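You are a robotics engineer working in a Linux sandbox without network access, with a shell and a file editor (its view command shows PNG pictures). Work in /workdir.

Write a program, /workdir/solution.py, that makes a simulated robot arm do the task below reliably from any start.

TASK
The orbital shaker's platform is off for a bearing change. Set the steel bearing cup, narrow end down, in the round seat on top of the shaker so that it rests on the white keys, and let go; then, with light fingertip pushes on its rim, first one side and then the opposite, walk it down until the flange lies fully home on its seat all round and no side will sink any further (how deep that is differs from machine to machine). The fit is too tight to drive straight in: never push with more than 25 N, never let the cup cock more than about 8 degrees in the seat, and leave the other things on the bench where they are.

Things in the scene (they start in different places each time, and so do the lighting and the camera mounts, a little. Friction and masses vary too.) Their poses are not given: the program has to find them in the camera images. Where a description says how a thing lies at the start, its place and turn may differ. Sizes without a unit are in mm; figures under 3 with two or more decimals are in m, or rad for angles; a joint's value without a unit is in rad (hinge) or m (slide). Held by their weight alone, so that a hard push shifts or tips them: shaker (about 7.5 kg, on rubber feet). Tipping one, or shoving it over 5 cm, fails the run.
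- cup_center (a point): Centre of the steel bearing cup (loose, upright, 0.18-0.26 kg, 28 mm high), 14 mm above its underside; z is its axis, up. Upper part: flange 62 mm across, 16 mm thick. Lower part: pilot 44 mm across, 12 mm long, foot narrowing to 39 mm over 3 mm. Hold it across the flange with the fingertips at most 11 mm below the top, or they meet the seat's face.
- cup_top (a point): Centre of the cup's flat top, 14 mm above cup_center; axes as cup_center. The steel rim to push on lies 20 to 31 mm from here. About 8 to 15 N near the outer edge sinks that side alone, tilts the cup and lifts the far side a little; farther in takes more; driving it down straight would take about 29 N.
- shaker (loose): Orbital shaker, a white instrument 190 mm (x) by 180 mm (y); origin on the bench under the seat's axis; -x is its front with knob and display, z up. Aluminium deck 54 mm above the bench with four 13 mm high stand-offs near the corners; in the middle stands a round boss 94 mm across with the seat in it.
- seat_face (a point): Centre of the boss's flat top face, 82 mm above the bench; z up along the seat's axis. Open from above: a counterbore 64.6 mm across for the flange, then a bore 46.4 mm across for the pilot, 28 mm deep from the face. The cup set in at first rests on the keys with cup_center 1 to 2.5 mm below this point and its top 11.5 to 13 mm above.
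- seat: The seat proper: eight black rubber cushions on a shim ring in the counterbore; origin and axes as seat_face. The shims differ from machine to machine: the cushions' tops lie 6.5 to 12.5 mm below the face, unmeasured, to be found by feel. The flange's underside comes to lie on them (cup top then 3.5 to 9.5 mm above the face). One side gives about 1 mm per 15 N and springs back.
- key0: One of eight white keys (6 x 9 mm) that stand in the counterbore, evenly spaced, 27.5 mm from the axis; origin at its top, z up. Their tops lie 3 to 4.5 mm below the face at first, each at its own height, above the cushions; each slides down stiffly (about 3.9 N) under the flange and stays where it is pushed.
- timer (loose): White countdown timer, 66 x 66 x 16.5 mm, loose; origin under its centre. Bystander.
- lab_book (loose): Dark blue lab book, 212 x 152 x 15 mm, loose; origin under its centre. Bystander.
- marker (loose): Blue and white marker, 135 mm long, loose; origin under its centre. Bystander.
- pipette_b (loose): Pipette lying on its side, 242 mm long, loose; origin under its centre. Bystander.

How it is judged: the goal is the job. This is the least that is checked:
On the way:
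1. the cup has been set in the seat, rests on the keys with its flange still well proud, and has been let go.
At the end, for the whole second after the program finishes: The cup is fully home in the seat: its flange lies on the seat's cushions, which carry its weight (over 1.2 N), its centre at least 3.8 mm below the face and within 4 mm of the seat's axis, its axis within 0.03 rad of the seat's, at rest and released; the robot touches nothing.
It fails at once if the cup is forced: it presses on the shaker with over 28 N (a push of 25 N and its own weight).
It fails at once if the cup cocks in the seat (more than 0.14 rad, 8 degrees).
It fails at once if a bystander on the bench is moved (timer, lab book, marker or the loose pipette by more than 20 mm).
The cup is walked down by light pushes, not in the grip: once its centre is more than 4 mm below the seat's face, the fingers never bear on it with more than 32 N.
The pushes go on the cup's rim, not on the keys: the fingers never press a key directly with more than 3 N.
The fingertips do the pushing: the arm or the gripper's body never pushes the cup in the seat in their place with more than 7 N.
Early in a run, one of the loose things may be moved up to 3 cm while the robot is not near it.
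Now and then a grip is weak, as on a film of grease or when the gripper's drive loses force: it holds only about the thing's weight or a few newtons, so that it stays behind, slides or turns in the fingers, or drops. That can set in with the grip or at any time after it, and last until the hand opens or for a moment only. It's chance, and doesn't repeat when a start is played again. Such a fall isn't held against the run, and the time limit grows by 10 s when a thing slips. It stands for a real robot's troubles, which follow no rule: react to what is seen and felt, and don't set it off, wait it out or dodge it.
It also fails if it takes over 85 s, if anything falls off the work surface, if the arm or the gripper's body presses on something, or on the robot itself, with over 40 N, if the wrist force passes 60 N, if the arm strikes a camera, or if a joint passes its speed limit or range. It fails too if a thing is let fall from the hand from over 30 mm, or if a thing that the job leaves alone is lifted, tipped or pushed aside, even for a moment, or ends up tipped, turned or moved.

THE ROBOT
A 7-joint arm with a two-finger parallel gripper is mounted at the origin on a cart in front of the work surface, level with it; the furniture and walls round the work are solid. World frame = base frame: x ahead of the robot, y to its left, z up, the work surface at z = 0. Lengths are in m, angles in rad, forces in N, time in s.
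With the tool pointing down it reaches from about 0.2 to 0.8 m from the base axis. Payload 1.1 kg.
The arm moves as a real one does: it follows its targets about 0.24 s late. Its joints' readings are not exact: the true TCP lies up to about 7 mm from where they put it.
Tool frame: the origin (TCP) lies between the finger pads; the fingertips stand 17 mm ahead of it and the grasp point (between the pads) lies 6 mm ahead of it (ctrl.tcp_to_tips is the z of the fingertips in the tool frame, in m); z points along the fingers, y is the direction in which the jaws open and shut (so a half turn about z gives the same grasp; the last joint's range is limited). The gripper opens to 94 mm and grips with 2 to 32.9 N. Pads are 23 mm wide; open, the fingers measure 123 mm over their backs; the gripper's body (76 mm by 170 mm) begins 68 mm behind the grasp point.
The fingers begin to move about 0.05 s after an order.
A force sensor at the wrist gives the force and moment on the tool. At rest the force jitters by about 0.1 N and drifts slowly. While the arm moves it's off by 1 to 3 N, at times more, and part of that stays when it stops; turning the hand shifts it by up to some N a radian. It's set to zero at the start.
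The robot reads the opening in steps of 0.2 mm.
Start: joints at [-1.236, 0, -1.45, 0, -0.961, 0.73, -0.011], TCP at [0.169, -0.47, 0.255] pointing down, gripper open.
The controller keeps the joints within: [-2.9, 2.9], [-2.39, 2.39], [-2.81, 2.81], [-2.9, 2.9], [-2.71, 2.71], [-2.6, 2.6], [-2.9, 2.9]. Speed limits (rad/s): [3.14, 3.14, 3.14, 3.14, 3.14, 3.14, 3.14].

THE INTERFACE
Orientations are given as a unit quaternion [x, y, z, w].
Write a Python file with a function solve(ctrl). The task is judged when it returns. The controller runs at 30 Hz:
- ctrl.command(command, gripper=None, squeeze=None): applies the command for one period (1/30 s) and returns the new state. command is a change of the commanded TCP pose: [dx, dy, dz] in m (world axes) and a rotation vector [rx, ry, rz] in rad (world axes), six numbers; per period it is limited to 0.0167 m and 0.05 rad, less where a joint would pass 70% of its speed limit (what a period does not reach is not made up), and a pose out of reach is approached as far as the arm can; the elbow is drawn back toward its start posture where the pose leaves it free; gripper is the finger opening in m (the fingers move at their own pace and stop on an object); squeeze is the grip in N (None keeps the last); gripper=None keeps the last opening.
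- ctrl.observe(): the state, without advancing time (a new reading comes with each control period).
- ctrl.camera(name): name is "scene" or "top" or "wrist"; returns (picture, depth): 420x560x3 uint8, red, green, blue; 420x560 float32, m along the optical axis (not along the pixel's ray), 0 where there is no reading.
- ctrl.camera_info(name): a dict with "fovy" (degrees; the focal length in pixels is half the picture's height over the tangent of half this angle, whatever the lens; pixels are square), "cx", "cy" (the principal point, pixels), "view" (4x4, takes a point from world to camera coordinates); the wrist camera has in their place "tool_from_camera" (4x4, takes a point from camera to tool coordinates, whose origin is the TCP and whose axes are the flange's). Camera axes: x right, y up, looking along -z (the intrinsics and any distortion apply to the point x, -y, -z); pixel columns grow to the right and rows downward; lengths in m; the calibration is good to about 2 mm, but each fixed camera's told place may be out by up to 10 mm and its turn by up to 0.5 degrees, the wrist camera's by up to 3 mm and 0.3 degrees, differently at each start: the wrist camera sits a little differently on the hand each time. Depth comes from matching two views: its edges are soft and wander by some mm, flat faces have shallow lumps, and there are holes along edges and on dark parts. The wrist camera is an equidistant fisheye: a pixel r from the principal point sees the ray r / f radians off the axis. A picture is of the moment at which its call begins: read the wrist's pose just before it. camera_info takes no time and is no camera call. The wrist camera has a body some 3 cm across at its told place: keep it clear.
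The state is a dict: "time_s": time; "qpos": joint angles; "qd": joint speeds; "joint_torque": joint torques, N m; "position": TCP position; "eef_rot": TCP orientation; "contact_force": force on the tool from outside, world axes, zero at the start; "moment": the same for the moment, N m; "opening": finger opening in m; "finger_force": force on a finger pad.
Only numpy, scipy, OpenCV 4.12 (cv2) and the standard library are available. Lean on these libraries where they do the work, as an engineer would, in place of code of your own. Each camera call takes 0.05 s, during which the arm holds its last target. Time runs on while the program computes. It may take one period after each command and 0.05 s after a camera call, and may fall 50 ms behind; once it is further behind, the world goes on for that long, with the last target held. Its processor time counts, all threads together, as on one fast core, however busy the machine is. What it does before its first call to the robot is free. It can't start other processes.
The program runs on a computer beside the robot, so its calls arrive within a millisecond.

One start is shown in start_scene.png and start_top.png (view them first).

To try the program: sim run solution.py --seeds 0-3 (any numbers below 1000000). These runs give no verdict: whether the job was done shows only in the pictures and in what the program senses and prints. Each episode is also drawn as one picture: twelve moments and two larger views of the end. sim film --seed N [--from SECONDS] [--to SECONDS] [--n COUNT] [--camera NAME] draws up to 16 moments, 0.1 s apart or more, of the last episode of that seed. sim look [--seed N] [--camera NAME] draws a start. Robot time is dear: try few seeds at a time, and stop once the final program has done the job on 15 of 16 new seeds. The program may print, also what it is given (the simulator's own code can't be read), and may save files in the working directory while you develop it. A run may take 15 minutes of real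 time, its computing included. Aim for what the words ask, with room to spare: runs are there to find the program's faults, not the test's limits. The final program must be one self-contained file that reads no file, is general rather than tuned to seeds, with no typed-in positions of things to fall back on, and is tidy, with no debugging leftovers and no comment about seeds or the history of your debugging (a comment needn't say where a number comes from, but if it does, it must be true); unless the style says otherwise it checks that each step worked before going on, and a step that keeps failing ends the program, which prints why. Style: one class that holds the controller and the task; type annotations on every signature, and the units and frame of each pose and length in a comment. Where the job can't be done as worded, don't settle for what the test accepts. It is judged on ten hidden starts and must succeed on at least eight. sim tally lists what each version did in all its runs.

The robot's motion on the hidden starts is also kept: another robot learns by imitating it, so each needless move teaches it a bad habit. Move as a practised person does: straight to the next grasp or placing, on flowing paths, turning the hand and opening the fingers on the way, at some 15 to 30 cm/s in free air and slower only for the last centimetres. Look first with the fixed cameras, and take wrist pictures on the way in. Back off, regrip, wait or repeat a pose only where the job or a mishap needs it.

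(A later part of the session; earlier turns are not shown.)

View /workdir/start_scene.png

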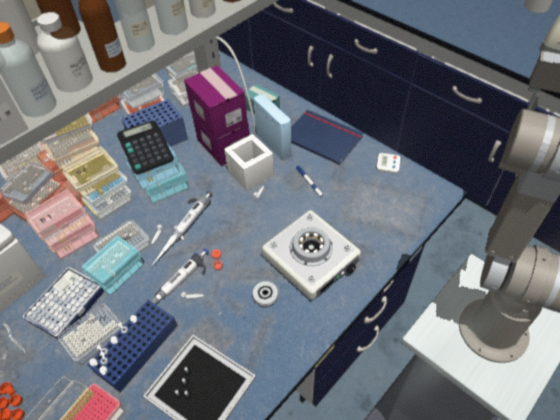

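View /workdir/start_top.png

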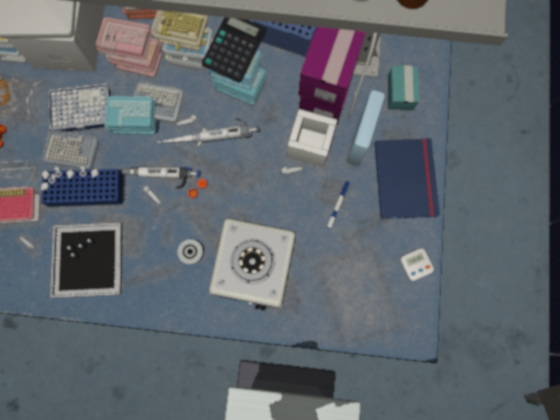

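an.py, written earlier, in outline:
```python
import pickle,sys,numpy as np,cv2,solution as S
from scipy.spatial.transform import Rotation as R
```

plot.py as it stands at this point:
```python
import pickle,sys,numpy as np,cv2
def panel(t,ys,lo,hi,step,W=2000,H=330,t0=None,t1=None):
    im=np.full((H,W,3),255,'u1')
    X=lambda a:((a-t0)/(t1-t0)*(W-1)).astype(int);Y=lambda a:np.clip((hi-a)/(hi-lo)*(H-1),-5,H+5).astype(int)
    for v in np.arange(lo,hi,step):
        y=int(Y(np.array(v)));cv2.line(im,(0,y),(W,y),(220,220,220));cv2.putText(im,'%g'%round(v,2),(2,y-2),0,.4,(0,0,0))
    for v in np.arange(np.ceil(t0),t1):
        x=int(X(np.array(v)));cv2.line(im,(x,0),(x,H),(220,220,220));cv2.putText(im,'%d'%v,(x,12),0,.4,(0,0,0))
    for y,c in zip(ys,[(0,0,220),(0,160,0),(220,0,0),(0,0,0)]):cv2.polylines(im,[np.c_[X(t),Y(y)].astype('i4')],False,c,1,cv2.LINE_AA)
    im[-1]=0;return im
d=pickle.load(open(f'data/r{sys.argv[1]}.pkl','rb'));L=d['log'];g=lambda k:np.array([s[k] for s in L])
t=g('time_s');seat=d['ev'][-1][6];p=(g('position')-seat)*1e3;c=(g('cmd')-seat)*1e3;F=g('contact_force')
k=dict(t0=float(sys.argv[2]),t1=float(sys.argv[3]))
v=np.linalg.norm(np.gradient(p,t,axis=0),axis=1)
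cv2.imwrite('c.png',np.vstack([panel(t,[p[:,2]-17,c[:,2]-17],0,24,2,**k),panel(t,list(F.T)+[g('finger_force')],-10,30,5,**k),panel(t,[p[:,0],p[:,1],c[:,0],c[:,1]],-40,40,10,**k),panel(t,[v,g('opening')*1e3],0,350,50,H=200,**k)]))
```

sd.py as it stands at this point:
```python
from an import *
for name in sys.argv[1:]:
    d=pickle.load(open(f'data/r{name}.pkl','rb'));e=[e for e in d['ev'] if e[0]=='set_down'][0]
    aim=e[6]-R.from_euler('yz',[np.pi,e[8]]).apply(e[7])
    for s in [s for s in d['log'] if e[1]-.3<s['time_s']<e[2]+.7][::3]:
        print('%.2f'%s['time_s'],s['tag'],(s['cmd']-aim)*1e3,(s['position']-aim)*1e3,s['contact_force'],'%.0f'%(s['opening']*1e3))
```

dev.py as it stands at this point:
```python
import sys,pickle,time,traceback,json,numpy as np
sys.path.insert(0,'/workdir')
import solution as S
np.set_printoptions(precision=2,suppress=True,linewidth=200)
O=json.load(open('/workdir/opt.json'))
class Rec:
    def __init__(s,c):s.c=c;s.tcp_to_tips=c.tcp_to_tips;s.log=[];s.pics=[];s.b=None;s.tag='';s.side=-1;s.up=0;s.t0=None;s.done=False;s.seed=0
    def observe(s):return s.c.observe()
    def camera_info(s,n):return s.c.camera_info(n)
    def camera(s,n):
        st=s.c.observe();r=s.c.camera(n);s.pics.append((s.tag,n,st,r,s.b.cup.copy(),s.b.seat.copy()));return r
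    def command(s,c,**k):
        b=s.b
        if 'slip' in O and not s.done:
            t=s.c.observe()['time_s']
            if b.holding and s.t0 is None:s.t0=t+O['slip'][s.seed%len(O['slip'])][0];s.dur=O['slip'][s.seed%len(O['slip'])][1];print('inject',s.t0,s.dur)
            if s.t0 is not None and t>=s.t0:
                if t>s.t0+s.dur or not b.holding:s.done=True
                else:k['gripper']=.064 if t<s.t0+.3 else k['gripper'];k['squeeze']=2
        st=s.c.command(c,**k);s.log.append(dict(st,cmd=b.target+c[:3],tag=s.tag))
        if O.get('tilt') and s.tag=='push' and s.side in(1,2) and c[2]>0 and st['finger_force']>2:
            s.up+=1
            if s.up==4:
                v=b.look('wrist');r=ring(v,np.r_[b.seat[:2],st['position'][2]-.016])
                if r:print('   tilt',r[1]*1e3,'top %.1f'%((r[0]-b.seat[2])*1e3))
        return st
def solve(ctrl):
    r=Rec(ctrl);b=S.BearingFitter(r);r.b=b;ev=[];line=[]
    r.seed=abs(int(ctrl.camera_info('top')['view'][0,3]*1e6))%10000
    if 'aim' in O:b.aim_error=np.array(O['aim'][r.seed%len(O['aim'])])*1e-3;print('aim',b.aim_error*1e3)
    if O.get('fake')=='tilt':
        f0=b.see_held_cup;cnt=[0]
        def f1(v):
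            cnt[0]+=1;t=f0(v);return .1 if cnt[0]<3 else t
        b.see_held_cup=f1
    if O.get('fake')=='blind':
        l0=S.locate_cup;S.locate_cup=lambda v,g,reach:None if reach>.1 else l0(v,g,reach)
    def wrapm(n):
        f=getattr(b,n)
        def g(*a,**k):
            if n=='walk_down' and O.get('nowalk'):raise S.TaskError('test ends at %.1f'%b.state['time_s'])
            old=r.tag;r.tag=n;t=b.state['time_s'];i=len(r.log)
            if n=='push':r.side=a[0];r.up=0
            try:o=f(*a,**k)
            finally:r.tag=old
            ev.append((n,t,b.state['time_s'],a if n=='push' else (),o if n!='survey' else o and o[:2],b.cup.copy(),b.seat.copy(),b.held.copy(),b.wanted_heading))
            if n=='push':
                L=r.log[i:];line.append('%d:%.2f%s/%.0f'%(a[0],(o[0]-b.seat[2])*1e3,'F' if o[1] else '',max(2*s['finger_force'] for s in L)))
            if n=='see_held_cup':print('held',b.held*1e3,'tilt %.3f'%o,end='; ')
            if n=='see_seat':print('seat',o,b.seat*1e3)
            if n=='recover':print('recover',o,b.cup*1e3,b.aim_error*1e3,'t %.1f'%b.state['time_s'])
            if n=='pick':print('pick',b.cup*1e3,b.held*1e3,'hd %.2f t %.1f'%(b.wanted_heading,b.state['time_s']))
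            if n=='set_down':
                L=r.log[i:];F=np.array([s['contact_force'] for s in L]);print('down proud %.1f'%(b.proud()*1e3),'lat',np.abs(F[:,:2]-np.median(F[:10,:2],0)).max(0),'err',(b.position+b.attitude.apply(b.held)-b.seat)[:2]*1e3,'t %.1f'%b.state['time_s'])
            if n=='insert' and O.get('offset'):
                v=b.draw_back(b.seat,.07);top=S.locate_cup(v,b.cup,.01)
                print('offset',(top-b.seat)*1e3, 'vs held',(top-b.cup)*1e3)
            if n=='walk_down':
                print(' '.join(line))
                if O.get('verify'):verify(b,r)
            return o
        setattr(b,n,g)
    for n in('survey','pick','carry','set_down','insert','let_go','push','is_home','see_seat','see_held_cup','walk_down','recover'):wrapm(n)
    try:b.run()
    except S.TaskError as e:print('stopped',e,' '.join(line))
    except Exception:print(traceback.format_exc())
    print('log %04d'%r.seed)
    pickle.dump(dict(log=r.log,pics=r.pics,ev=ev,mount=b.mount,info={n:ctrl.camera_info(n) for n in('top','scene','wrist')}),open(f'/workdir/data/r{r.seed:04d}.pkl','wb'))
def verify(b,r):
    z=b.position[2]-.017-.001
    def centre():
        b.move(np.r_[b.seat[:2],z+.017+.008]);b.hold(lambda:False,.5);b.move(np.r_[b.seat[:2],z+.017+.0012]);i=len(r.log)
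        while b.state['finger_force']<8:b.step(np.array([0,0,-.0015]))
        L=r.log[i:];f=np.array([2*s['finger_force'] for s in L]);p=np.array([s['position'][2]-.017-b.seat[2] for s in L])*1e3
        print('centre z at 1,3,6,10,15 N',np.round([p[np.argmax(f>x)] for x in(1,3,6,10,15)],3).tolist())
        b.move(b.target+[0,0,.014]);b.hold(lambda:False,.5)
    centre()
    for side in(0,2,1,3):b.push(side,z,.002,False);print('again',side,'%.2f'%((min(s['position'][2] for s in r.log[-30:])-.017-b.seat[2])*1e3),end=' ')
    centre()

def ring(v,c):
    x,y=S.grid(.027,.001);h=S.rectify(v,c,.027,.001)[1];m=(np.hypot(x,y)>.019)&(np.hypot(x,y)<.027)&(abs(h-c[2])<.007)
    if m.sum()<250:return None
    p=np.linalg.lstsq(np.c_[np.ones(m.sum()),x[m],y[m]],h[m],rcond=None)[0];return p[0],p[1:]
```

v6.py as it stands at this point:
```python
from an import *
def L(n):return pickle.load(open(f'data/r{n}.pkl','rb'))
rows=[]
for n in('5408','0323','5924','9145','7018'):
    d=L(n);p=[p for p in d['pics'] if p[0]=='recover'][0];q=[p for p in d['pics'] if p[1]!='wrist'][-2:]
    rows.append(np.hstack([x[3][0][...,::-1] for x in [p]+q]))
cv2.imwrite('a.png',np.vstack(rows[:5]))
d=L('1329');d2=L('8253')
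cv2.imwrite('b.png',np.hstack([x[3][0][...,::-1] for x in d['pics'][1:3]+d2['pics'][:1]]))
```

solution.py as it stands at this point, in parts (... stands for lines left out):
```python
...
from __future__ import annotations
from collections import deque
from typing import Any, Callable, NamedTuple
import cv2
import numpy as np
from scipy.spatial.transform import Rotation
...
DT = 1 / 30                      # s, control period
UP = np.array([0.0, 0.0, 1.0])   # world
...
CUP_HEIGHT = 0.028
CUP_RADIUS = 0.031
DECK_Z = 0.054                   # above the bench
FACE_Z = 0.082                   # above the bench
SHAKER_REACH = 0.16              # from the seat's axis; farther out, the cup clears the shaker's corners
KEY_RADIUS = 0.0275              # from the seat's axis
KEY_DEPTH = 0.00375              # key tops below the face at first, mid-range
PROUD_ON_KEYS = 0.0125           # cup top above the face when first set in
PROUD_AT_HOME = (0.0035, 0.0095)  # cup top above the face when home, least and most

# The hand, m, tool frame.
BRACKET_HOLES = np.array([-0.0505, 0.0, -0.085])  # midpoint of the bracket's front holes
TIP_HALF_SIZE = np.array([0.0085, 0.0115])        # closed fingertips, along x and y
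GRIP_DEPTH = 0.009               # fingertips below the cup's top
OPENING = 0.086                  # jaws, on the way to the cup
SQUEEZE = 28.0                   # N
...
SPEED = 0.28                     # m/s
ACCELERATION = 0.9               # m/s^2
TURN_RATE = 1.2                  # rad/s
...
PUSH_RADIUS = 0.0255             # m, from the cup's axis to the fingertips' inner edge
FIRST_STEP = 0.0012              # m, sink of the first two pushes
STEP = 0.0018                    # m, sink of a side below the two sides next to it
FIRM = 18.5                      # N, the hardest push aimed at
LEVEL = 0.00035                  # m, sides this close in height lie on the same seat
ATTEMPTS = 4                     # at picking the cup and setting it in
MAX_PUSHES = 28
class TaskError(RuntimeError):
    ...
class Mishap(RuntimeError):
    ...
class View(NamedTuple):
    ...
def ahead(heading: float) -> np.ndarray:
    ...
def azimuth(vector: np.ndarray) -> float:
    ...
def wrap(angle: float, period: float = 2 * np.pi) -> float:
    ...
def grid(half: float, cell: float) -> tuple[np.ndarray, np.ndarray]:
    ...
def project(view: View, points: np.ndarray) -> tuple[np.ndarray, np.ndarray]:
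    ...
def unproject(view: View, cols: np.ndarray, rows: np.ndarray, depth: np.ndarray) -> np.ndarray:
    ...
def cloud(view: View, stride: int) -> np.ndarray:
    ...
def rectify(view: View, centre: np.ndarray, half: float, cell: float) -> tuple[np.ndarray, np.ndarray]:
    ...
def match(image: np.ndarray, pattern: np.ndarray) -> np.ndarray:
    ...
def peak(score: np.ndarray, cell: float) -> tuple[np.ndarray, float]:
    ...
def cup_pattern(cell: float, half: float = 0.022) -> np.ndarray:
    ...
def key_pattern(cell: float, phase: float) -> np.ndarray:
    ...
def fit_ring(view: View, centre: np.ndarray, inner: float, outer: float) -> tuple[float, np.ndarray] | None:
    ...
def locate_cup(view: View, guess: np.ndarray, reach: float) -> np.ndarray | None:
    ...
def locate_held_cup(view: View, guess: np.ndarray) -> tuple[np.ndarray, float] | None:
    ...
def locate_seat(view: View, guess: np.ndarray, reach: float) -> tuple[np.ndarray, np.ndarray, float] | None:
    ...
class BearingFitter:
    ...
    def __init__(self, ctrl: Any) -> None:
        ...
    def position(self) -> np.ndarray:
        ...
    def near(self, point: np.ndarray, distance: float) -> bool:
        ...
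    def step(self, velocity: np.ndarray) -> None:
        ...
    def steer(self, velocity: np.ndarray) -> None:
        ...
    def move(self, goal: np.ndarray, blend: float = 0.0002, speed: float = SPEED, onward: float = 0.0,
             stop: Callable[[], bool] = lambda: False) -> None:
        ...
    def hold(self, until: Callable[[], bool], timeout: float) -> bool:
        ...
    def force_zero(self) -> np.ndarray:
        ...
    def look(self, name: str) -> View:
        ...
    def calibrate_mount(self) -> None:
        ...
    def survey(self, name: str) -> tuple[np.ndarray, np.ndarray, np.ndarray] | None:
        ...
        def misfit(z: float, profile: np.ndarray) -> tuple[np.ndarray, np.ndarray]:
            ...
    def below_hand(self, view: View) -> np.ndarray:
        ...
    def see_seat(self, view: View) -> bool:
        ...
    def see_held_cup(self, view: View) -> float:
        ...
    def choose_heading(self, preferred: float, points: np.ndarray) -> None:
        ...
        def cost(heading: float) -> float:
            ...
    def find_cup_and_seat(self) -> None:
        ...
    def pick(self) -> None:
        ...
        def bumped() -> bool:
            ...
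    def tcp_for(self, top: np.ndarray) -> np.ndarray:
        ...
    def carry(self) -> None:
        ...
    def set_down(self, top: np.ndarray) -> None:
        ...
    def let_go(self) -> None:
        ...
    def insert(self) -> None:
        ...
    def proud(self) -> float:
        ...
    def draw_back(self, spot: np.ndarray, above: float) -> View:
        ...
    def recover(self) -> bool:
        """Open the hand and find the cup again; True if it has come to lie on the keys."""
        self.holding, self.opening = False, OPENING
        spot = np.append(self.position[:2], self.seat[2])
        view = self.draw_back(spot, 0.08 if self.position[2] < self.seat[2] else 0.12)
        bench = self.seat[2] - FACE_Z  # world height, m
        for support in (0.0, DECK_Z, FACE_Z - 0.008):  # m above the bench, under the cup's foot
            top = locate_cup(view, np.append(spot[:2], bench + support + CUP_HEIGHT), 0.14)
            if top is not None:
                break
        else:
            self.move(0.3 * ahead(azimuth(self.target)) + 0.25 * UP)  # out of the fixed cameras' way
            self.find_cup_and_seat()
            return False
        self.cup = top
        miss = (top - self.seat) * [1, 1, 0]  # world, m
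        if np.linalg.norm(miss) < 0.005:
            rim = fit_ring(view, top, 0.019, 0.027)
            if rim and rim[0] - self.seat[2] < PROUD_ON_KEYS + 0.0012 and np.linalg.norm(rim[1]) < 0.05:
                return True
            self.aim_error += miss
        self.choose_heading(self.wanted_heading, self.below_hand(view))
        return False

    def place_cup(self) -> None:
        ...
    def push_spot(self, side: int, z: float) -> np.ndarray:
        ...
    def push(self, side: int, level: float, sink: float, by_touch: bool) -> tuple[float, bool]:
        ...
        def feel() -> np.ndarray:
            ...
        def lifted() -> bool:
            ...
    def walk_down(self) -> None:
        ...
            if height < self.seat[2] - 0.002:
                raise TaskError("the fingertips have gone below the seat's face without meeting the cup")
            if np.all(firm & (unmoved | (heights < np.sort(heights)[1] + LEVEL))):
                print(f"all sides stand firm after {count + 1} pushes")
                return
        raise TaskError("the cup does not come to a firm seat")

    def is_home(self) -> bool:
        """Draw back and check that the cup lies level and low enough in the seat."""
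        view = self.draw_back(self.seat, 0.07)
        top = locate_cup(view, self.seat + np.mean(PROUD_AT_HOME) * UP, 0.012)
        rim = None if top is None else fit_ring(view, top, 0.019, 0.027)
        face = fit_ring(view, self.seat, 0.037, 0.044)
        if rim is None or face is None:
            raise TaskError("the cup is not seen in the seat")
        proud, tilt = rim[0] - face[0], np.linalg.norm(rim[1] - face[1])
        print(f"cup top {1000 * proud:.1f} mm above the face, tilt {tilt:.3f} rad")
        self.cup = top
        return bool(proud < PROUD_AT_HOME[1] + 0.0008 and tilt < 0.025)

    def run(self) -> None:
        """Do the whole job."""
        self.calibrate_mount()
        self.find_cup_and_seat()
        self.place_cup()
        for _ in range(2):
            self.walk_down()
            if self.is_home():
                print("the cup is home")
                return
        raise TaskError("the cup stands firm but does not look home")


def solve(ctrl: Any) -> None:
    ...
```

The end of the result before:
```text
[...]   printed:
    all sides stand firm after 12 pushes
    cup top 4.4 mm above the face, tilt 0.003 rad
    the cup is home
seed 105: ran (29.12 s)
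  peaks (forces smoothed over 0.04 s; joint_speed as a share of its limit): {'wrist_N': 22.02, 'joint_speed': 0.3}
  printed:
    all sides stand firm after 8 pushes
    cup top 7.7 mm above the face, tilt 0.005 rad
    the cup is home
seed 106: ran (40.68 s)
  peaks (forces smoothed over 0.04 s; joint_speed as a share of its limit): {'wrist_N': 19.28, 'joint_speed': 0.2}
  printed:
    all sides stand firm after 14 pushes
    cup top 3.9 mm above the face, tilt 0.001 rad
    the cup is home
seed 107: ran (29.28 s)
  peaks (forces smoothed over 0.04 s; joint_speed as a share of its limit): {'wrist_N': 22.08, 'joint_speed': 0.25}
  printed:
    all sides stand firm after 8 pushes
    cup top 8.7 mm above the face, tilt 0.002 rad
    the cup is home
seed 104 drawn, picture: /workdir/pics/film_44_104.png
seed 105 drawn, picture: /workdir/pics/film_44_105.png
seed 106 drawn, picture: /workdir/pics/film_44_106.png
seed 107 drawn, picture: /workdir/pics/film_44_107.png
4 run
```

```bash
cd /workdir; cat > cu.py <<'E'
from an import *
import glob
out=[]
for f in sorted(glob.glob('data/r*.pkl')):
    d=pickle.load(open(f,'rb'));P=[p for p in d['pics'] if p[0] in('carry','see_seat')]
    if not P:continue
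    cs=[];ks=[]
    for p in P[-2:]:
        v=view(d,p);r=S.locate_seat(v,d['ev'][-1][6],.06)
        if r is None:continue
        face,sl,ph=r
        x,y=S.grid(.032,.0005);h=S.rectify(v,face-[0,0,.009],.032,.0005)[1]-face[2]-sl[0]*x-sl[1]*y
        rad=np.hypot(x,y);a=np.arctan2(y,x)
        cs.append(np.nanmedian(h[(abs(rad-.027)<.001)&(abs(S.wrap(a-ph-np.pi/8,np.pi/4))<.06)]))
    H=[p for p in d['pics'] if p[0] in('is_home','inspect')];pr=np.nan
    if H:
        v=view(d,H[-1]);seat=H[-1][5];top=S.locate_cup(v,seat+[0,0,.006],.012);pr=(S.fit_ring(v,top,.019,.027)[0]-S.fit_ring(v,seat,.037,.044)[0])*1e3
    if cs:out.append((16+np.mean(cs)*1e3,pr,f[6:10]))
for o in sorted(out):print('%.2f %.2f %s'%o)
E
python3 cu.py
```

```text
3.34 3.89 8669
3.59 nan 1385
3.59 3.95 1215
3.71 3.96 1329
4.08 4.08 8253
4.51 nan 7879
4.72 4.59 7093
4.74 4.73 3327
4.87 nan 1281
5.70 nan 9145
5.96 5.86 6721
6.17 6.29 8762
6.50 6.34 8751
6.69 6.66 6209
6.71 nan 8769
6.82 nan 5408
7.36 7.42 7474
7.65 nan 5557
7.82 nan 3006
8.36 8.15 4398
8.36 8.31 4264
8.87 nan 7018
9.22 9.17 3508
```

```bash
cd /workdir; python3 - <<'E'
s=open('dev.py').read()
s=s.replace("        b.move(b.target+[0,0,.014])","        print('  raw',[(round(float(a),1),round(float(c),2)) for a,c in list(zip(f,p))[max(np.argmax(f>0)-4,0)::2]][:40])\n        b.move(b.target+[0,0,.014])")
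s=s.replace("    for side in(0,2,1,3):b.push","    b.wanted_heading+=np.pi/4;b.hold(lambda:False,.8)\n    for side in(0,2,1,3):b.push")
open('dev.py','w').write(s)
E
echo '{"verify":1}' > opt.json; sim run dev.py --seeds 6
```

```text
seed 6: ran (61.14 s, 0.06 s of it while the program computed)
  peaks (forces smoothed over 0.04 s; joint_speed as a share of its limit): {'wrist_N': 21.07, 'joint_speed': 0.37}
  printed:
    pick [ 518.78 -189.1    26.28] [0.33 0.   8.52] hd 0.45 t 3.8
    held [ 0.   -0.26  7.85] tilt 0.012; seat True [545.73 123.46  80.96]
    held [-0.16 -0.26  7.86] tilt 0.009; seat True [545.6  123.15  80.99]
    down proud 12.7 lat [2.78 0.99] err [-0.39 -0.28] t 7.8
    all sides stand firm after 14 pushes
    0:11.15/11 2:11.40/12 1:9.34/14 3:9.54/13 0:7.57/10 2:7.18/15 1:5.41/14 3:5.56/12 0:3.67/9 2:3.53F/17 1:2.78F/20 3:3.07F/16 0:2.40F/17 2:3.06F/19
    centre z at 1,3,6,10,15 N [4.049, 3.958, 3.941, 3.905, 3.884]
      raw [(0.0, 4.36), (0.0, 4.22), (0.0, 4.1), (0.6, 4.04), (1.2, 4.05), (1.3, 4.05), (1.4, 4.04), (1.4, 4.04), (2.2, 4.05), (2.1, 4.05), (5.1, 3.96), (5.8, 3.94), (5.9, 3.94), (6.1, 3.96), (6.2, 3.96), (6.2, 3.96), (6.3, 3.97), (6.9, 3.97), (6.8, 3.97), (6.9, 3.97), (6.9, 3.98), (6.9, 3.97), (7.4, 3.99), (7.6, 3.99), (12.1, 3.9), (12.3, 3.9), (12.3, 3.9), (12.3, 3.9), (12.3, 3.9), (12.3, 3.9), (12.3, 3.9), (12.3, 3.9), (12.3, 3.9), (12.3, 3.9), (13.0, 3.9), (12.9, 3.91), (12.9, 3.91), (12.9, 3.91), (12.9, 3.91), (15.2, 3.88)]
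    again 0 2.37 again 2 2.85 again 1 2.99 again 3 2.48 centre z at 1,3,6,10,15 N [4.05, 3.971, 3.941, 3.86, 3.776]
      raw [(0.0, 4.37), (0.0, 4.25), (0.1, 4.13), (0.7, 4.08), (1.0, 4.06), (1.5, 4.03), (2.1, 4.01), (2.7, 3.98), (3.4, 3.96), (4.5, 3.96), (4.4, 3.96), (5.2, 3.99), (5.5, 4.0), (5.5, 4.0), (5.6, 4.0), (5.6, 3.99), (6.8, 3.94), (8.8, 3.88), (8.9, 3.88), (8.9, 3.88), (9.3, 3.89), (9.4, 3.88), (9.4, 3.88), (9.4, 3.88), (9.4, 3.88), (9.4, 3.88), (10.0, 3.89), (9.9, 3.89), (9.9, 3.89), (9.9, 3.89), (11.7, 3.86), (13.7, 3.83), (13.7, 3.83), (13.7, 3.83), (13.7, 3.83), (13.7, 3.83), (13.7, 3.83), (13.7, 3.84), (14.3, 3.83), (14.2, 3.83)]
    cup top 3.9 mm above the face, tilt 0.007 rad
    the cup is home
    log 8669
seed 6 drawn, picture: /workdir/pics/film_45_6.png
1 run
```

```bash
cd /workdir; cat > st.py <<'E'
from an import *
ims=[]
for n in('8669','1215','1329','8253','4398','3508'):
    d=pickle.load(open(f'data/r{n}.pkl','rb'));p=[p for p in d['pics'] if p[0]=='carry'][-1]
    v=view(d,p);face,sl,ph=S.locate_seat(v,d['ev'][-1][6],.06)
    P=S.cloud(v,1)-face;r=np.hypot(P[:,0],P[:,1]);z=(P[:,2]-P[:,:2]@sl)*1e3
    print(n,[round(float(np.median(z[(r>a)&(r<a+.002)])),1) for a in np.arange(0,.036,.002)])
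    im=np.full((400,600,3),255,'u1');m=r<.04
    for zz in range(0,32,4):cv2.line(im,(0,40+zz*11),(600,40+zz*11),(200,200,200));cv2.putText(im,str(zz),(570,40+zz*11),0,.4,(0,0,0))
    im[np.clip(40-z[m]*11,0,399).astype(int),(r[m]*14000).astype(int)]=0;ims.append(im)
cv2.imwrite('c.png',np.vstack([np.hstack(ims[:3]),np.hstack(ims[3:])]))
E
python3 st.py; python3 an.py 8669 | cut -c1-170 | tail -9; python3 plot.py 8669 30 60; cp c.png a.png; python3 st.py >/dev/null
```

View /workdir/c.png

```text
8669 [-24.2, -24.2, -24.5, -25.3, -26.3, 154.0, 154.8, 155.4, 155.6, 156.9, 158.0, 158.7, 159.6, 160.5, 161.4, 161.9, 162.1, 163.2]
1215 [-23.9, -24.1, -24.5, -25.7, -26.2, 153.8, 154.3, 154.8, 155.5, 156.6, 157.7, 158.4, 159.3, 160.4, 161.1, 161.8, 161.7, 163.5]
1329 [-24.0, -24.1, -24.4, -25.6, -26.2, -26.3, -26.3, -26.3, -26.2, 147.1, 147.9, 147.8, 148.8, 149.8, 150.3, 150.5, 150.4, 152.4]
8253 [-23.9, -24.0, -24.6, -25.8, -26.2, -26.2, -26.2, 151.3, 152.8, 153.1, 153.8, 153.5, 154.3, 155.3, 155.8, 155.7, 155.7, 158.1]
4398 [-24.0, -24.1, -24.5, -25.8, -26.4, -26.4, -26.4, -26.1, 152.4, 153.0, 153.3, 153.2, 154.2, 155.0, 155.4, 155.6, 154.9, 157.2]
3508 [-23.9, -24.0, -24.5, -25.7, -26.2, -26.2, -26.0, 149.9, 150.6, 151.3, 152.1, 152.6, 153.7, 154.8, 155.7, 156.4, 156.6, 158.0]
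2 t29.8 F [-4.95 -0.51 15.4 ] 2ff 16.8 M [-103.    783.98   12.72] tcp [-36.26   0.1   20.53] zmin 3.53 tooltilt [-1.43  0.69] True
1 t31.8 F [-4.86  0.57 19.51] 2ff 20.2 M [-200.22  944.02  -56.07] tcp [ 1.46 36.87 19.78] zmin 2.78 tooltilt [ 6.26 -0.68] True
3 t34.0 F [-1.91 -0.56 16.32] 2ff 16.5 M [138.99 427.29  20.95] tcp [  2.34 -38.82  20.09] zmin 3.07 tooltilt [ 9.24 -1.95] True
0 t36.3 F [-1.96 -0.   17.13] 2ff 17.3 M [  3.87 431.54   5.06] tcp [37.45 -0.86 19.41] zmin 2.40 tooltilt [12.02 -1.19] True
2 t38.2 F [-5.04  0.89  5.23] 2ff 18.7 M [196.13 800.31 -27.56] tcp [-35.24  -0.03  20.06] zmin 3.06 tooltilt [-0.59  0.59] True
0 t46.5 F [-1.77  2.09 17.58] 2ff 18.3 M [511.88 431.35  -7.73] tcp [35.74 -2.03 19.39] zmin 2.37 tooltilt [ 6.49 -6.16] True
2 t48.6 F [-2.28  4.03  5.14] 2ff 18.9 M [752.76 229.25  42.03] tcp [-35.01  -0.3   19.85] zmin 2.85 tooltilt [ 2.18 -2.  ] True
1 t50.6 F [-3.3   3.96 20.47] 2ff 20.5 M [490.26 700.12 -49.54] tcp [-0.32 37.13 19.99] zmin 2.99 tooltilt [ 3.05 -0.76] True
3 t52.9 F [-1.56  2.9  18.08] 2ff 18.1 M [719.52 301.23  37.81] tcp [  0.86 -39.38  19.48] zmin 2.48 tooltilt [ 6.56 -5.46] True
```

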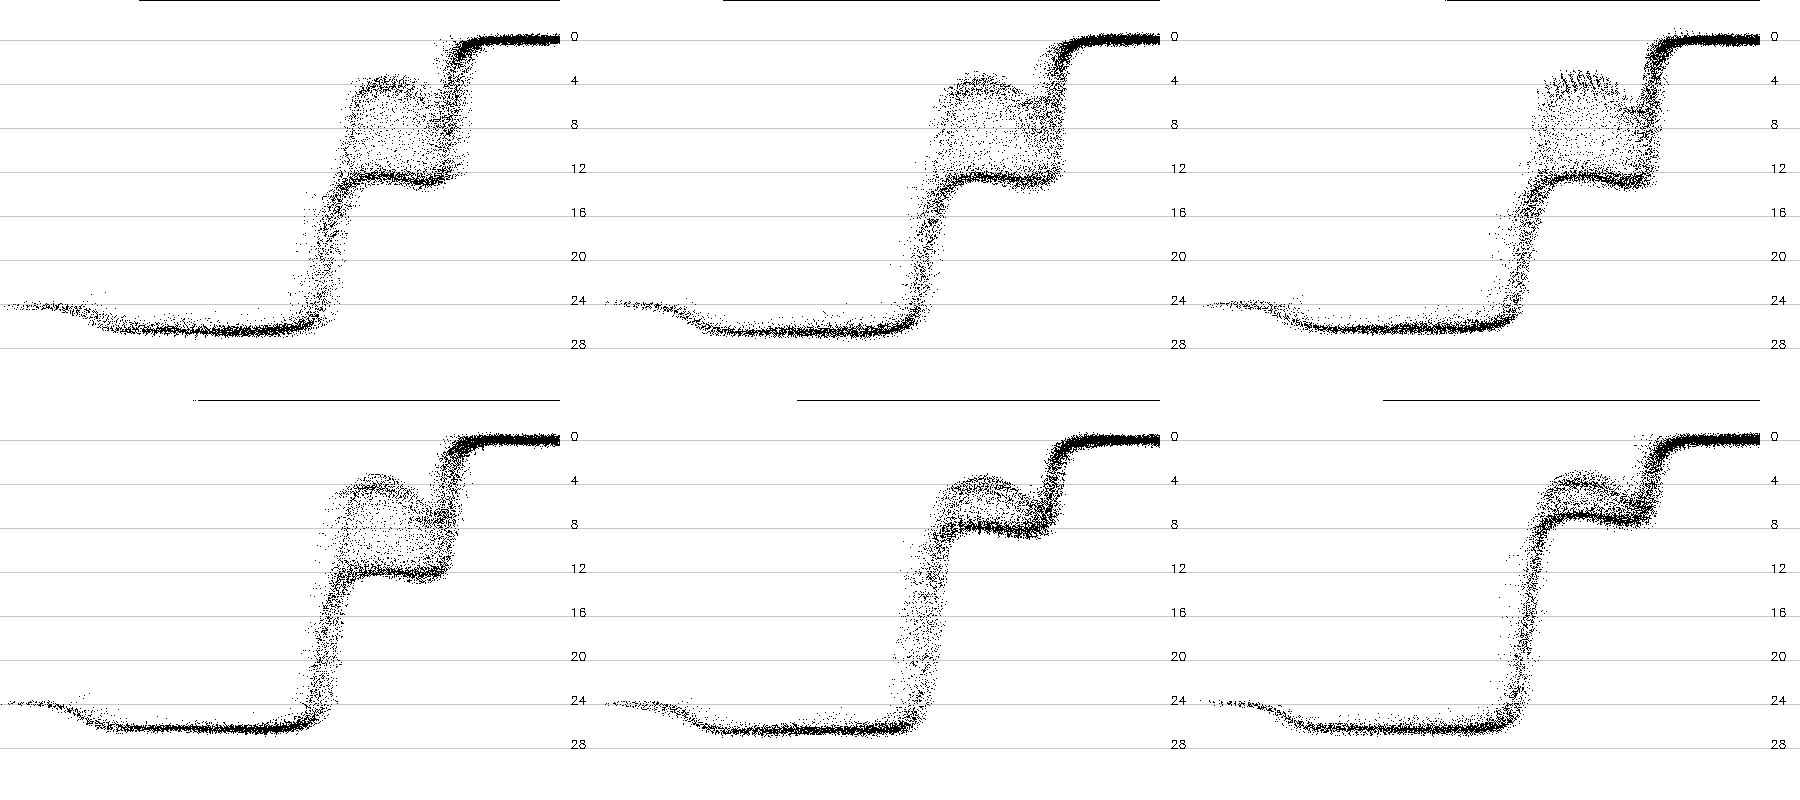

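```bash
cd /workdir; cat > probe3.py <<'E'
import sys,numpy as np
sys.path.insert(0,'/workdir')
import solution as S
def solve(ctrl):
    b=S.BearingFitter(ctrl);b.calibrate_mount();b.find_cup_and_seat();b.wanted_heading=0;b.opening=0
    b.move(b.seat+[-.06,0,.08]);b.hold(lambda:False,.6);b.see_seat(b.look('wrist'))
    def touch(off,z0):
        p=b.seat+off+[0,0,b.tips]
        b.move(p+[0,0,.012]);b.hold(lambda:False,.6);b.move(p+[0,0,z0],speed=.02);b.hold(lambda:False,.5)
        out=[]
        for f in(1,4,7):
            while b.state['finger_force']<f and b.position[2]>p[2]-.032:b.step(np.array([0,0,-.002]))
            out.append((round(2*b.state['finger_force'],1),round((b.position[2]-p[2])*1e3,2)))
        print(off,out,np.round((b.position-p)[:2]*1e3,1));b.move(p+[0,0,.02]);b.hold(lambda:False,.5)
    touch(np.array([-.044,0,0]),.002);touch(np.array([0.,0,0]),-.021)
E
sim run probe3.py --seeds 6
```

```text
seed 6: ran (19.92 s)
  peaks (forces smoothed over 0.04 s; joint_speed as a share of its limit): {'wrist_N': 15.71, 'joint_speed': 0.24}
  printed:
    [-0.044  0.     0.   ] [(2.3, np.float64(-0.11)), (8.1, np.float64(-0.19)), (14.0, np.float64(-0.24))] [ 0.2 -0.6]
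    [0. 0. 0.] [(2.1, np.float64(-24.67)), (8.1, np.float64(-24.87)), (14.4, np.float64(-25.0))] [ 0.3 -0.6]
seed 6 drawn, picture: /workdir/pics/film_46_6.png
1 run
```

```bash
cd /workdir; python3 - <<'E'
s=open('solution.py').read()
def rep(a,b):
    global s
    assert s.count(a)==1,a
    s=s.replace(a,b)
rep("PROUD_ON_KEYS = ","STUB_DEPTH = 0.024               # top of the shaft stub in the bore, below the face\nPROUD_ON_KEYS = ")
rep('''    def is_home(self) -> bool:
        """Draw back and check that the cup lies level and low enough in the seat."""''','''    def inspect(self) -> tuple[float, float]:
        """Draw back and measure the cup in the seat: its top above the face (m) and its tilt (rad)."""''')
rep('''        proud, tilt = rim[0] - face[0], np.linalg.norm(rim[1] - face[1])
        print(f"cup top {1000 * proud:.1f} mm above the face, tilt {tilt:.3f} rad")
        self.cup = top
        return bool(proud < PROUD_AT_HOME[1] + 0.0008 and tilt < 0.025)
''','''        self.cup = top
        return rim[0] - face[0], float(np.linalg.norm(rim[1] - face[1]))
''')
rep('''            if self.is_home():
                print("the cup is home")
                return
''','''            proud, tilt = self.inspect()
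            print(f"cup top {1000 * proud:.1f} mm above the face, tilt {tilt:.3f} rad")
            if proud < PROUD_AT_HOME[1] + 0.0008 and tilt < 0.025:
                if proud < CUP_HEIGHT - STUB_DEPTH + 0.00005:
                    print("the cup is down on the stub in the bore: its flange may be short of the cushions")
                else:
                    print("the cup is home")
                return
''')
open('solution.py','w').write(s)
E
sim run solution.py --seeds 108-111; sim run solution.py --seeds 112-115
```

```text
seed 108: ran (29.35 s)
  peaks (forces smoothed over 0.04 s; joint_speed as a share of its limit): {'wrist_N': 20.53, 'joint_speed': 0.29}
  printed:
    all sides stand firm after 8 pushes
    cup top 8.5 mm above the face, tilt 0.002 rad
    the cup is home
seed 109: ran (30.88 s)
  peaks (forces smoothed over 0.04 s; joint_speed as a share of its limit): {'wrist_N': 18.68, 'joint_speed': 0.21}
  printed:
    all sides stand firm after 9 pushes
    cup top 8.2 mm above the face, tilt 0.003 rad
    the cup is home
seed 110: ran (37.42 s)
  peaks (forces smoothed over 0.04 s; joint_speed as a share of its limit): {'wrist_N': 19.43, 'joint_speed': 0.2}
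  printed:
    all sides stand firm after 12 pushes
    cup top 5.4 mm above the face, tilt 0.004 rad
    the cup is home
seed 111: ran (33.05 s)
  peaks (forces smoothed over 0.04 s; joint_speed as a share of its limit): {'wrist_N': 19.09, 'joint_speed': 0.2}
  printed:
    all sides stand firm after 10 pushes
    cup top 6.9 mm above the face, tilt 0.002 rad
    the cup is home
seed 108 drawn, picture: /workdir/pics/film_50_108.png
seed 109 drawn, picture: /workdir/pics/film_50_109.png
seed 110 drawn, picture: /workdir/pics/film_50_110.png
seed 111 drawn, picture: /workdir/pics/film_50_111.png
4 run
seed 112: ran (36.45 s)
  peaks (forces smoothed over 0.04 s; joint_speed as a share of its limit): {'wrist_N': 23.08, 'joint_speed': 0.24}
  printed:
    all sides stand firm after 12 pushes
    cup top 4.6 mm above the face, tilt 0.004 rad
    the cup is home
seed 113: ran (31.78 s)
  peaks (forces smoothed over 0.04 s; joint_speed as a share of its limit): {'wrist_N': 20.99, 'joint_speed': 0.31}
  printed:
    all sides stand firm after 9 pushes
    cup top 8.5 mm above the face, tilt 0.002 rad
    the cup is home
seed 114: ran (31.15 s)
  peaks (forces smoothed over 0.04 s; joint_speed as a share of its limit): {'wrist_N': 18.98, 'joint_speed': 0.21}
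  printed:
    all sides stand firm after 9 pushes
    cup top 8.4 mm above the face, tilt 0.003 rad
    the cup is home
seed 115: ran (28.65 s)
  peaks (forces smoothed over 0.04 s; joint_speed as a share of its limit): {'wrist_N': 20.66, 'joint_speed': 0.27}
  printed:
    all sides stand firm after 8 pushes
    cup top 8.6 mm above the face, tilt 0.001 rad
    the cup is home
seed 112 drawn, picture: /workdir/pics/film_54_112.png
seed 113 drawn, picture: /workdir/pics/film_54_113.png
seed 114 drawn, picture: /workdir/pics/film_54_114.png
seed 115 drawn, picture: /workdir/pics/film_54_115.png
4 run
```

```bash
cd /workdir; sim run solution.py --seeds 116-119 | grep -v drawn; sim run solution.py --seeds 120-123 | grep -v drawn; sim tally solution.py | tail -40
```

View /workdir/pics/film_54_112.png

```text
seed 116: ran (47.42 s)
  peaks (forces smoothed over 0.04 s; joint_speed as a share of its limit): {'wrist_N': 18.94, 'joint_speed': 0.27}
  printed:
    9.8 s: the cup did not come to rest on the keys
    16.3 s: the cup did not come to rest on the keys
    all sides stand firm after 13 pushes
    cup top 3.9 mm above the face, tilt 0.006 rad
    the cup is down on the stub in the bore: its flange may be short of the cushions
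seed 117: ran (43.32 s)
  peaks (forces smoothed over 0.04 s; joint_speed as a share of its limit): {'wrist_N': 20.34, 'joint_speed': 0.38}
  printed:
    all sides stand firm after 14 pushes
    cup top 4.1 mm above the face, tilt 0.003 rad
    the cup is home
seed 118: ran (33.48 s)
  peaks (forces smoothed over 0.04 s; joint_speed as a share of its limit): {'wrist_N': 20.89, 'joint_speed': 0.3}
  printed:
    all sides stand firm after 10 pushes
    cup top 6.8 mm above the face, tilt 0.002 rad
    the cup is home
seed 119: ran (37.48 s)
  peaks (forces smoothed over 0.04 s; joint_speed as a share of its limit): {'wrist_N': 19.1, 'joint_speed': 0.24}
  printed:
    all sides stand firm after 12 pushes
    cup top 5.3 mm above the face, tilt 0.001 rad
    the cup is home
4 run
seed 120: ran (32.25 s)
  peaks (forces smoothed over 0.04 s; joint_speed as a share of its limit): {'wrist_N': 19.74, 'joint_speed': 0.22}
  printed:
    all sides stand firm after 10 pushes
    cup top 7.0 mm above the face, tilt 0.003 rad
    the cup is home
seed 121: ran (33.28 s)
  peaks (forces smoothed over 0.04 s; joint_speed as a share of its limit): {'wrist_N': 21.11, 'joint_speed': 0.29}
  printed:
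    all sides stand firm after 10 pushes
    cup top 6.9 mm above the face, tilt 0.002 rad
    the cup is home
seed 122: ran (27.98 s)
  peaks (forces smoothed over 0.04 s; joint_speed as a share of its limit): {'wrist_N': 20.69, 'joint_speed': 0.27}
  printed:
    all sides stand firm after 8 pushes
    cup top 8.5 mm above the face, tilt 0.003 rad
    the cup is home
seed 123: ran (31.95 s)
  peaks (forces smoothed over 0.04 s; joint_speed as a share of its limit): {'wrist_N': 19.21, 'joint_speed': 0.25}
  printed:
    all sides stand firm after 10 pushes
    cup top 6.4 mm above the face, tilt 0.004 rad
    the cup is home
4 run
version 1, probe.py: 6 runs, on seeds 0-5; peak wrist force 0 N, highest fall 0 mm, largest shift of a thing to be left alone 0 mm
version 2, probe2.py: 2 runs, on seeds 0-1; peak wrist force 17 N, highest fall 0 mm, largest shift of a thing to be left alone 0 mm
version 3, dev.py: 2 runs, on seeds 0-1; peak wrist force 23 N, highest fall 0 mm, largest shift of a thing to be left alone 0 mm
version 4, dev.py: 4 runs, on seeds 2-5; peak wrist force 23 N, highest fall 0 mm, largest shift of a thing to be left alone 0 mm
version 5, dev.py: 4 runs, on seeds 5-8; peak wrist force 21 N, highest fall 0 mm, largest shift of a thing to be left alone 0 mm
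version 6, dev.py: 16 runs, on seeds 9-22; peak wrist force 21 N, highest fall 88 mm, largest shift of a thing to be left alone 0 mm
version 7, dev.py: 2 runs, on seeds 23-24; peak wrist force 20 N, highest fall 0 mm, largest shift of a thing to be left alone 0 mm
version 8, solution.py: 8 runs, on seeds 100-107; peak wrist force 22 N, highest fall 0 mm, largest shift of a thing to be left alone 0 mm
version 9, dev.py: 1 runs, on seeds 6; peak wrist force 21 N, highest fall 0 mm, largest shift of a thing to be left alone 0 mm
version 10, probe3.py: 1 runs, on seeds 6; peak wrist force 16 N, highest fall 0 mm, largest shift of a thing to be left alone 0 mm
version 11, solution.py as it stands: 16 runs, on seeds 108-123; peak wrist force 23 N, highest fall 0 mm, largest shift of a thing to be left alone 0 mm
```

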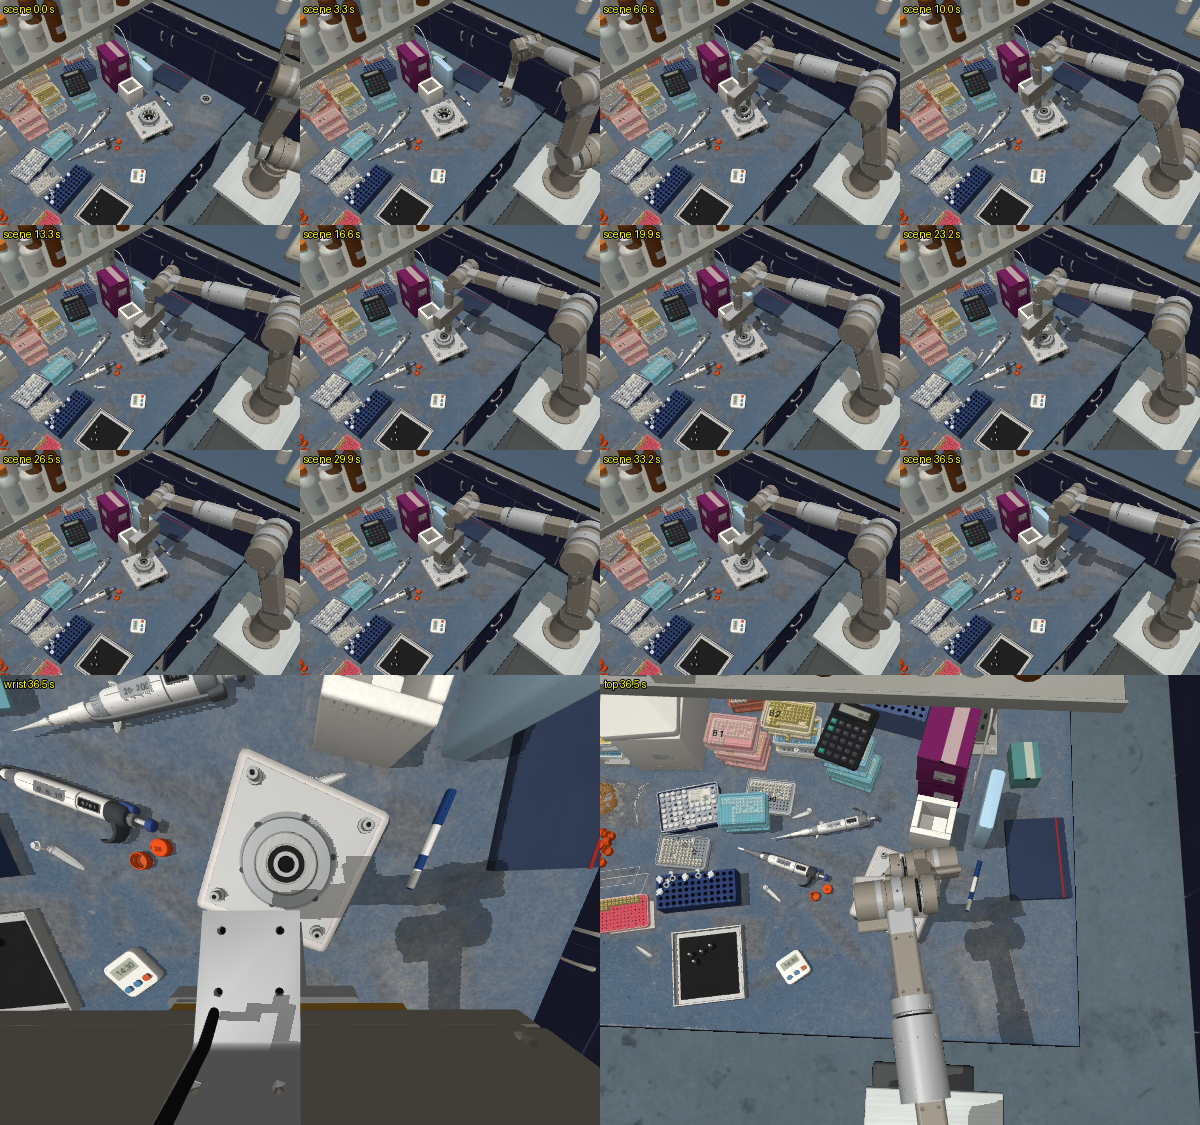

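```bash
cd /workdir; sed -i "s/'is_home'/'inspect'/" dev.py; echo '{"nowalk":1}' > opt.json; sim run dev.py --seeds 116
```

```text
seed 116: ran (18.8 s)
  peaks (forces smoothed over 0.04 s; joint_speed as a share of its limit): {'wrist_N': 6.52, 'joint_speed': 0.27}
  printed:
    pick [514.04 335.81  25.5 ] [ 0.7  -0.    8.62] hd -0.24 t 5.4
    held [ 0.82 -0.29  7.53] tilt 0.009; seat True [481.95  21.95  80.11]
    held [ 0.8  -0.29  7.52] tilt 0.011; seat True [483.82  23.26  80.34]
    down proud 15.3 lat [2.06 1.27] err [ 0.19 -0.69] t 9.2
    held [ 0.9  -0.22  7.45] tilt 0.018; 9.8 s: the cup did not come to rest on the keys
    recover False [483.44  23.54  93.58] [-0.38  0.28  0.  ] t 10.9
    pick [484.21  23.55  93.71] [0.49 0.   8.83] hd -0.09 t 13.1
    held [ 1.03 -0.02  7.4 ] tilt 0.050; seat True [482.35  24.14  80.1 ]
    held [ 1.01 -0.02  7.43] tilt 0.048; seat True [483.6   24.01  80.34]
    down proud 20.3 lat [2.03 1.47] err [ 2.3 -0.5] t 15.7
    held [1.14 0.09 7.37] tilt 0.100; 16.4 s: the cup did not come to rest on the keys
    recover True [484.11  24.19  92.52] [-0.38  0.28  0.  ] t 17.4
    stopped test ends at 17.4 
    log 9102
seed 116 drawn, picture: /workdir/pics/film_63_116.png
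1 run
```

```bash
cd /workdir; python3 sd.py 9102 | tail -24; cat > v7.py <<'E'
from an import *
d=pickle.load(open('data/r9102.pkl','rb'));ims=[];seat=d['ev'][-1][6]
for p in d['pics']:
    if p[0] in('carry','recover','insert'):
        v=view(d,p);r=S.locate_seat(v,seat,.06)
        print(p[0],p[2]['position']*1e3,'tool',R.from_quat(p[2]['eef_rot']).apply([0,0,1])[:2]*1e3,r and (r[0]*1e3,r[1]*1e3))
        if p[0]=='recover':
            top=S.locate_cup(v,seat+[0,0,.012],.01);print('  cup',top*1e3,S.fit_ring(v,top,.019,.027)[1]*1e3,S.fit_ring(v,seat,.037,.044)[1]*1e3)
        ims.append(p[3][0][...,::-1])
cv2.imwrite('c.png',np.vstack([np.hstack(ims[:4]),np.hstack(ims[4:8])]))
E
python3 v7.py
```

View /workdir/c.png

```text
7.60 carry [-33.64   1.29  47.57] [-57.65   8.23  56.4 ] [-0.15 -0.04 -1.86] 61
7.70 carry [-17.98   0.69  43.11] [-48.33   4.42  53.92] [-0.66  0.72 -0.93] 61
7.80 carry [-6.9   0.26 39.96] [-36.33   2.05  50.74] [-0.07  1.62 -1.56] 61
7.90 set_down [-0.9   0.03 37.54] [-24.37   0.56  47.17] [ 0.49 -0.21 -1.27] 61
8.00 set_down [-0.27  0.01 33.54] [-14.28  -0.34  43.86] [ 0.26  0.41 -1.15] 61
8.10 set_down [-0.08  0.   29.54] [-7.26 -0.72 40.17] [ 0.37  0.44 -1.57] 61
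8.20 set_down [-0.02  0.   25.54] [-4.09 -0.86 36.  ] [-0.01  0.31 -1.39] 61
8.30 set_down [-0.01  0.   21.54] [-2.67 -0.89 32.05] [-0.12  0.25 -1.58] 61
8.40 set_down [ 0.1   0.06 18.58] [ 0.03 -0.82 29.27] [-0.07  0.48 -2.26] 61
8.50 set_down [ 0.09  0.22 16.86] [ 2.26 -0.75 27.12] [ 0.4  -0.07 -1.61] 61
8.60 set_down [ 0.04  0.3  15.86] [ 2.99 -0.72 24.4 ] [ 0.46 -0.14 -0.79] 61
8.70 set_down [ 0.02  0.32 15.06] [ 1.64 -0.73 21.02] [-1.26  1.49  1.86] 61
8.80 set_down [-0.17  0.42 14.26] [ 0.96 -0.77 18.73] [-0.48 -0.06 -0.9 ] 61
8.90 set_down [-0.39  0.58 13.46] [ 0.54 -0.81 16.9 ] [ 0.05  0.14 -1.83] 61
9.00 set_down [-0.54  0.76 12.66] [ 0.3  -0.8  15.93] [-0.69  1.06  1.41] 61
9.10 set_down [-0.62  0.92 12.86] [ 0.25 -0.73 15.59] [-1.63 -0.11  4.25] 61
9.25 let_go [-0.61  0.9  15.01] [ 0.17 -0.56 15.17] [-1.09  0.51  2.65] 61
9.35 let_go [-0.61  0.9  15.01] [-0.11 -0.29 14.72] [-0.03  0.13 -0.13] 70
9.45 let_go [-0.61  0.9  21.01] [-0.14 -0.29 14.69] [0.03 0.17 0.19] 75
9.55 let_go [-0.61  0.9  31.35] [-0.6  -0.31 14.7 ] [-0.09 -0.01  0.3 ] 76
9.65 let_go [-0.61  0.9  35.88] [-3.38 -0.41 15.93] [-1.11  0.19 -0.35] 76
9.75 let_go [-0.61  0.9  35.88] [-2.87 -0.39 23.28] [0.03 0.67 0.5 ] 76
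9.85 recover [-0.61  0.9  36.88] [-1.04 -0.32 30.24] [0.58 0.16 0.53] 76
carry [431.07  86.79 153.73] tool [9.22 0.08] (array([481.25,  21.72,  79.82]), array([-9.21, -2.3 ]))
carry [416.14  38.62 148.19] tool [ 1.94 -1.48] (array([483.14,  23.3 ,  79.73]), array([-9.46,  0.24]))
insert [484.83  22.77 103.19] tool [ 2.95 -1.15] None
recover [435.04  27.51 204.61] tool [6.8  0.18] None
  cup [482.44  23.64  93.15] [ 44.44 -40.25] [-12.42   1.05]
carry [452.82  22.35 164.19] tool [10.24  0.26] (array([481.58,  24.21,  79.84]), array([-11.26,   1.12]))
carry [420.73  27.4  146.06] tool [2.86 0.02] (array([482.92,  24.05,  79.75]), array([-9.6,  0.6]))
insert [486.9   23.43 108.11] tool [6.45 0.21] None
recover [434.46  25.57 204.03] tool [5.38 0.13] None
  cup [483.02  24.26  92.04] [-0.11 -1.52] [-13.85   2.67]
```

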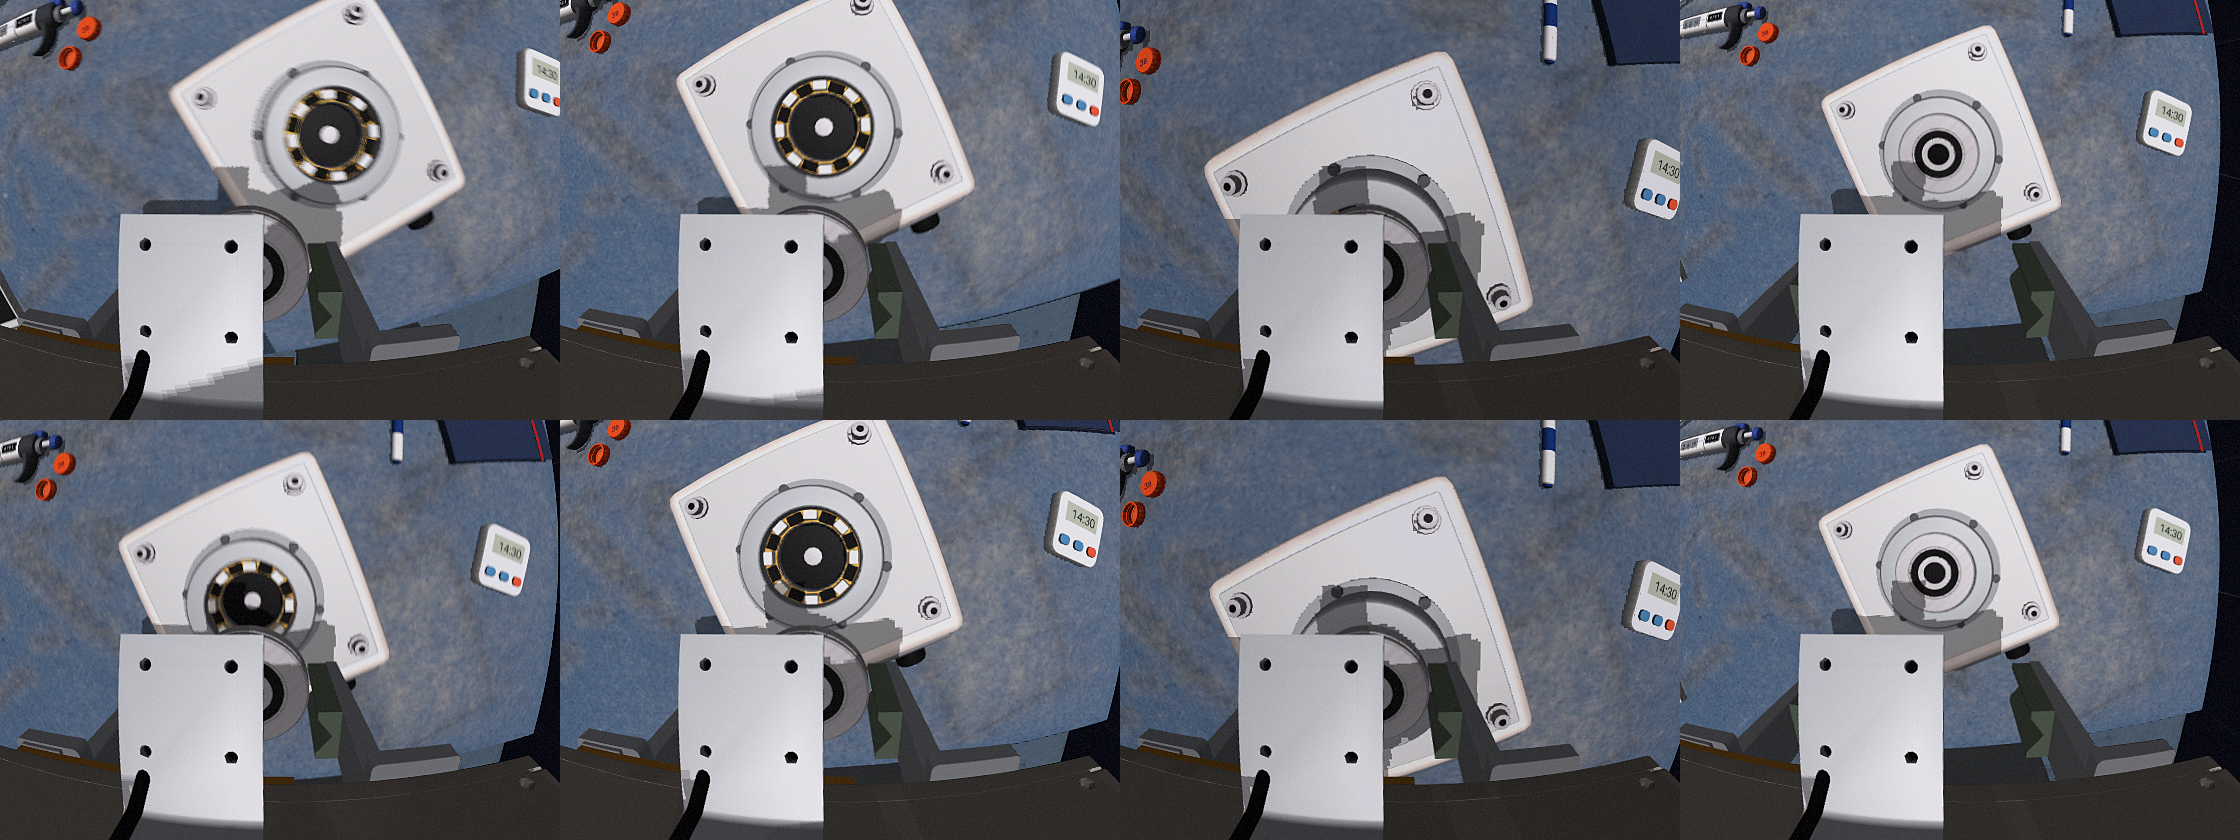

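```bash
cd /workdir; rm -rf data __pycache__ a.png b.png c.png opt.json; ls *.py | grep -v '^solution.py$' | xargs rm; python3 -B -c "import solution"; grep -niE "seed|debug|open\(" solution.py; ls; sim tally solution.py | tail -1
```

```text
pics
solution.py
start_scene.png
start_top.png
version 12, dev.py: 1 runs, on seeds 116; peak wrist force 6 N, highest fall 1 mm, largest shift of a thing to be left alone 0 mm
```

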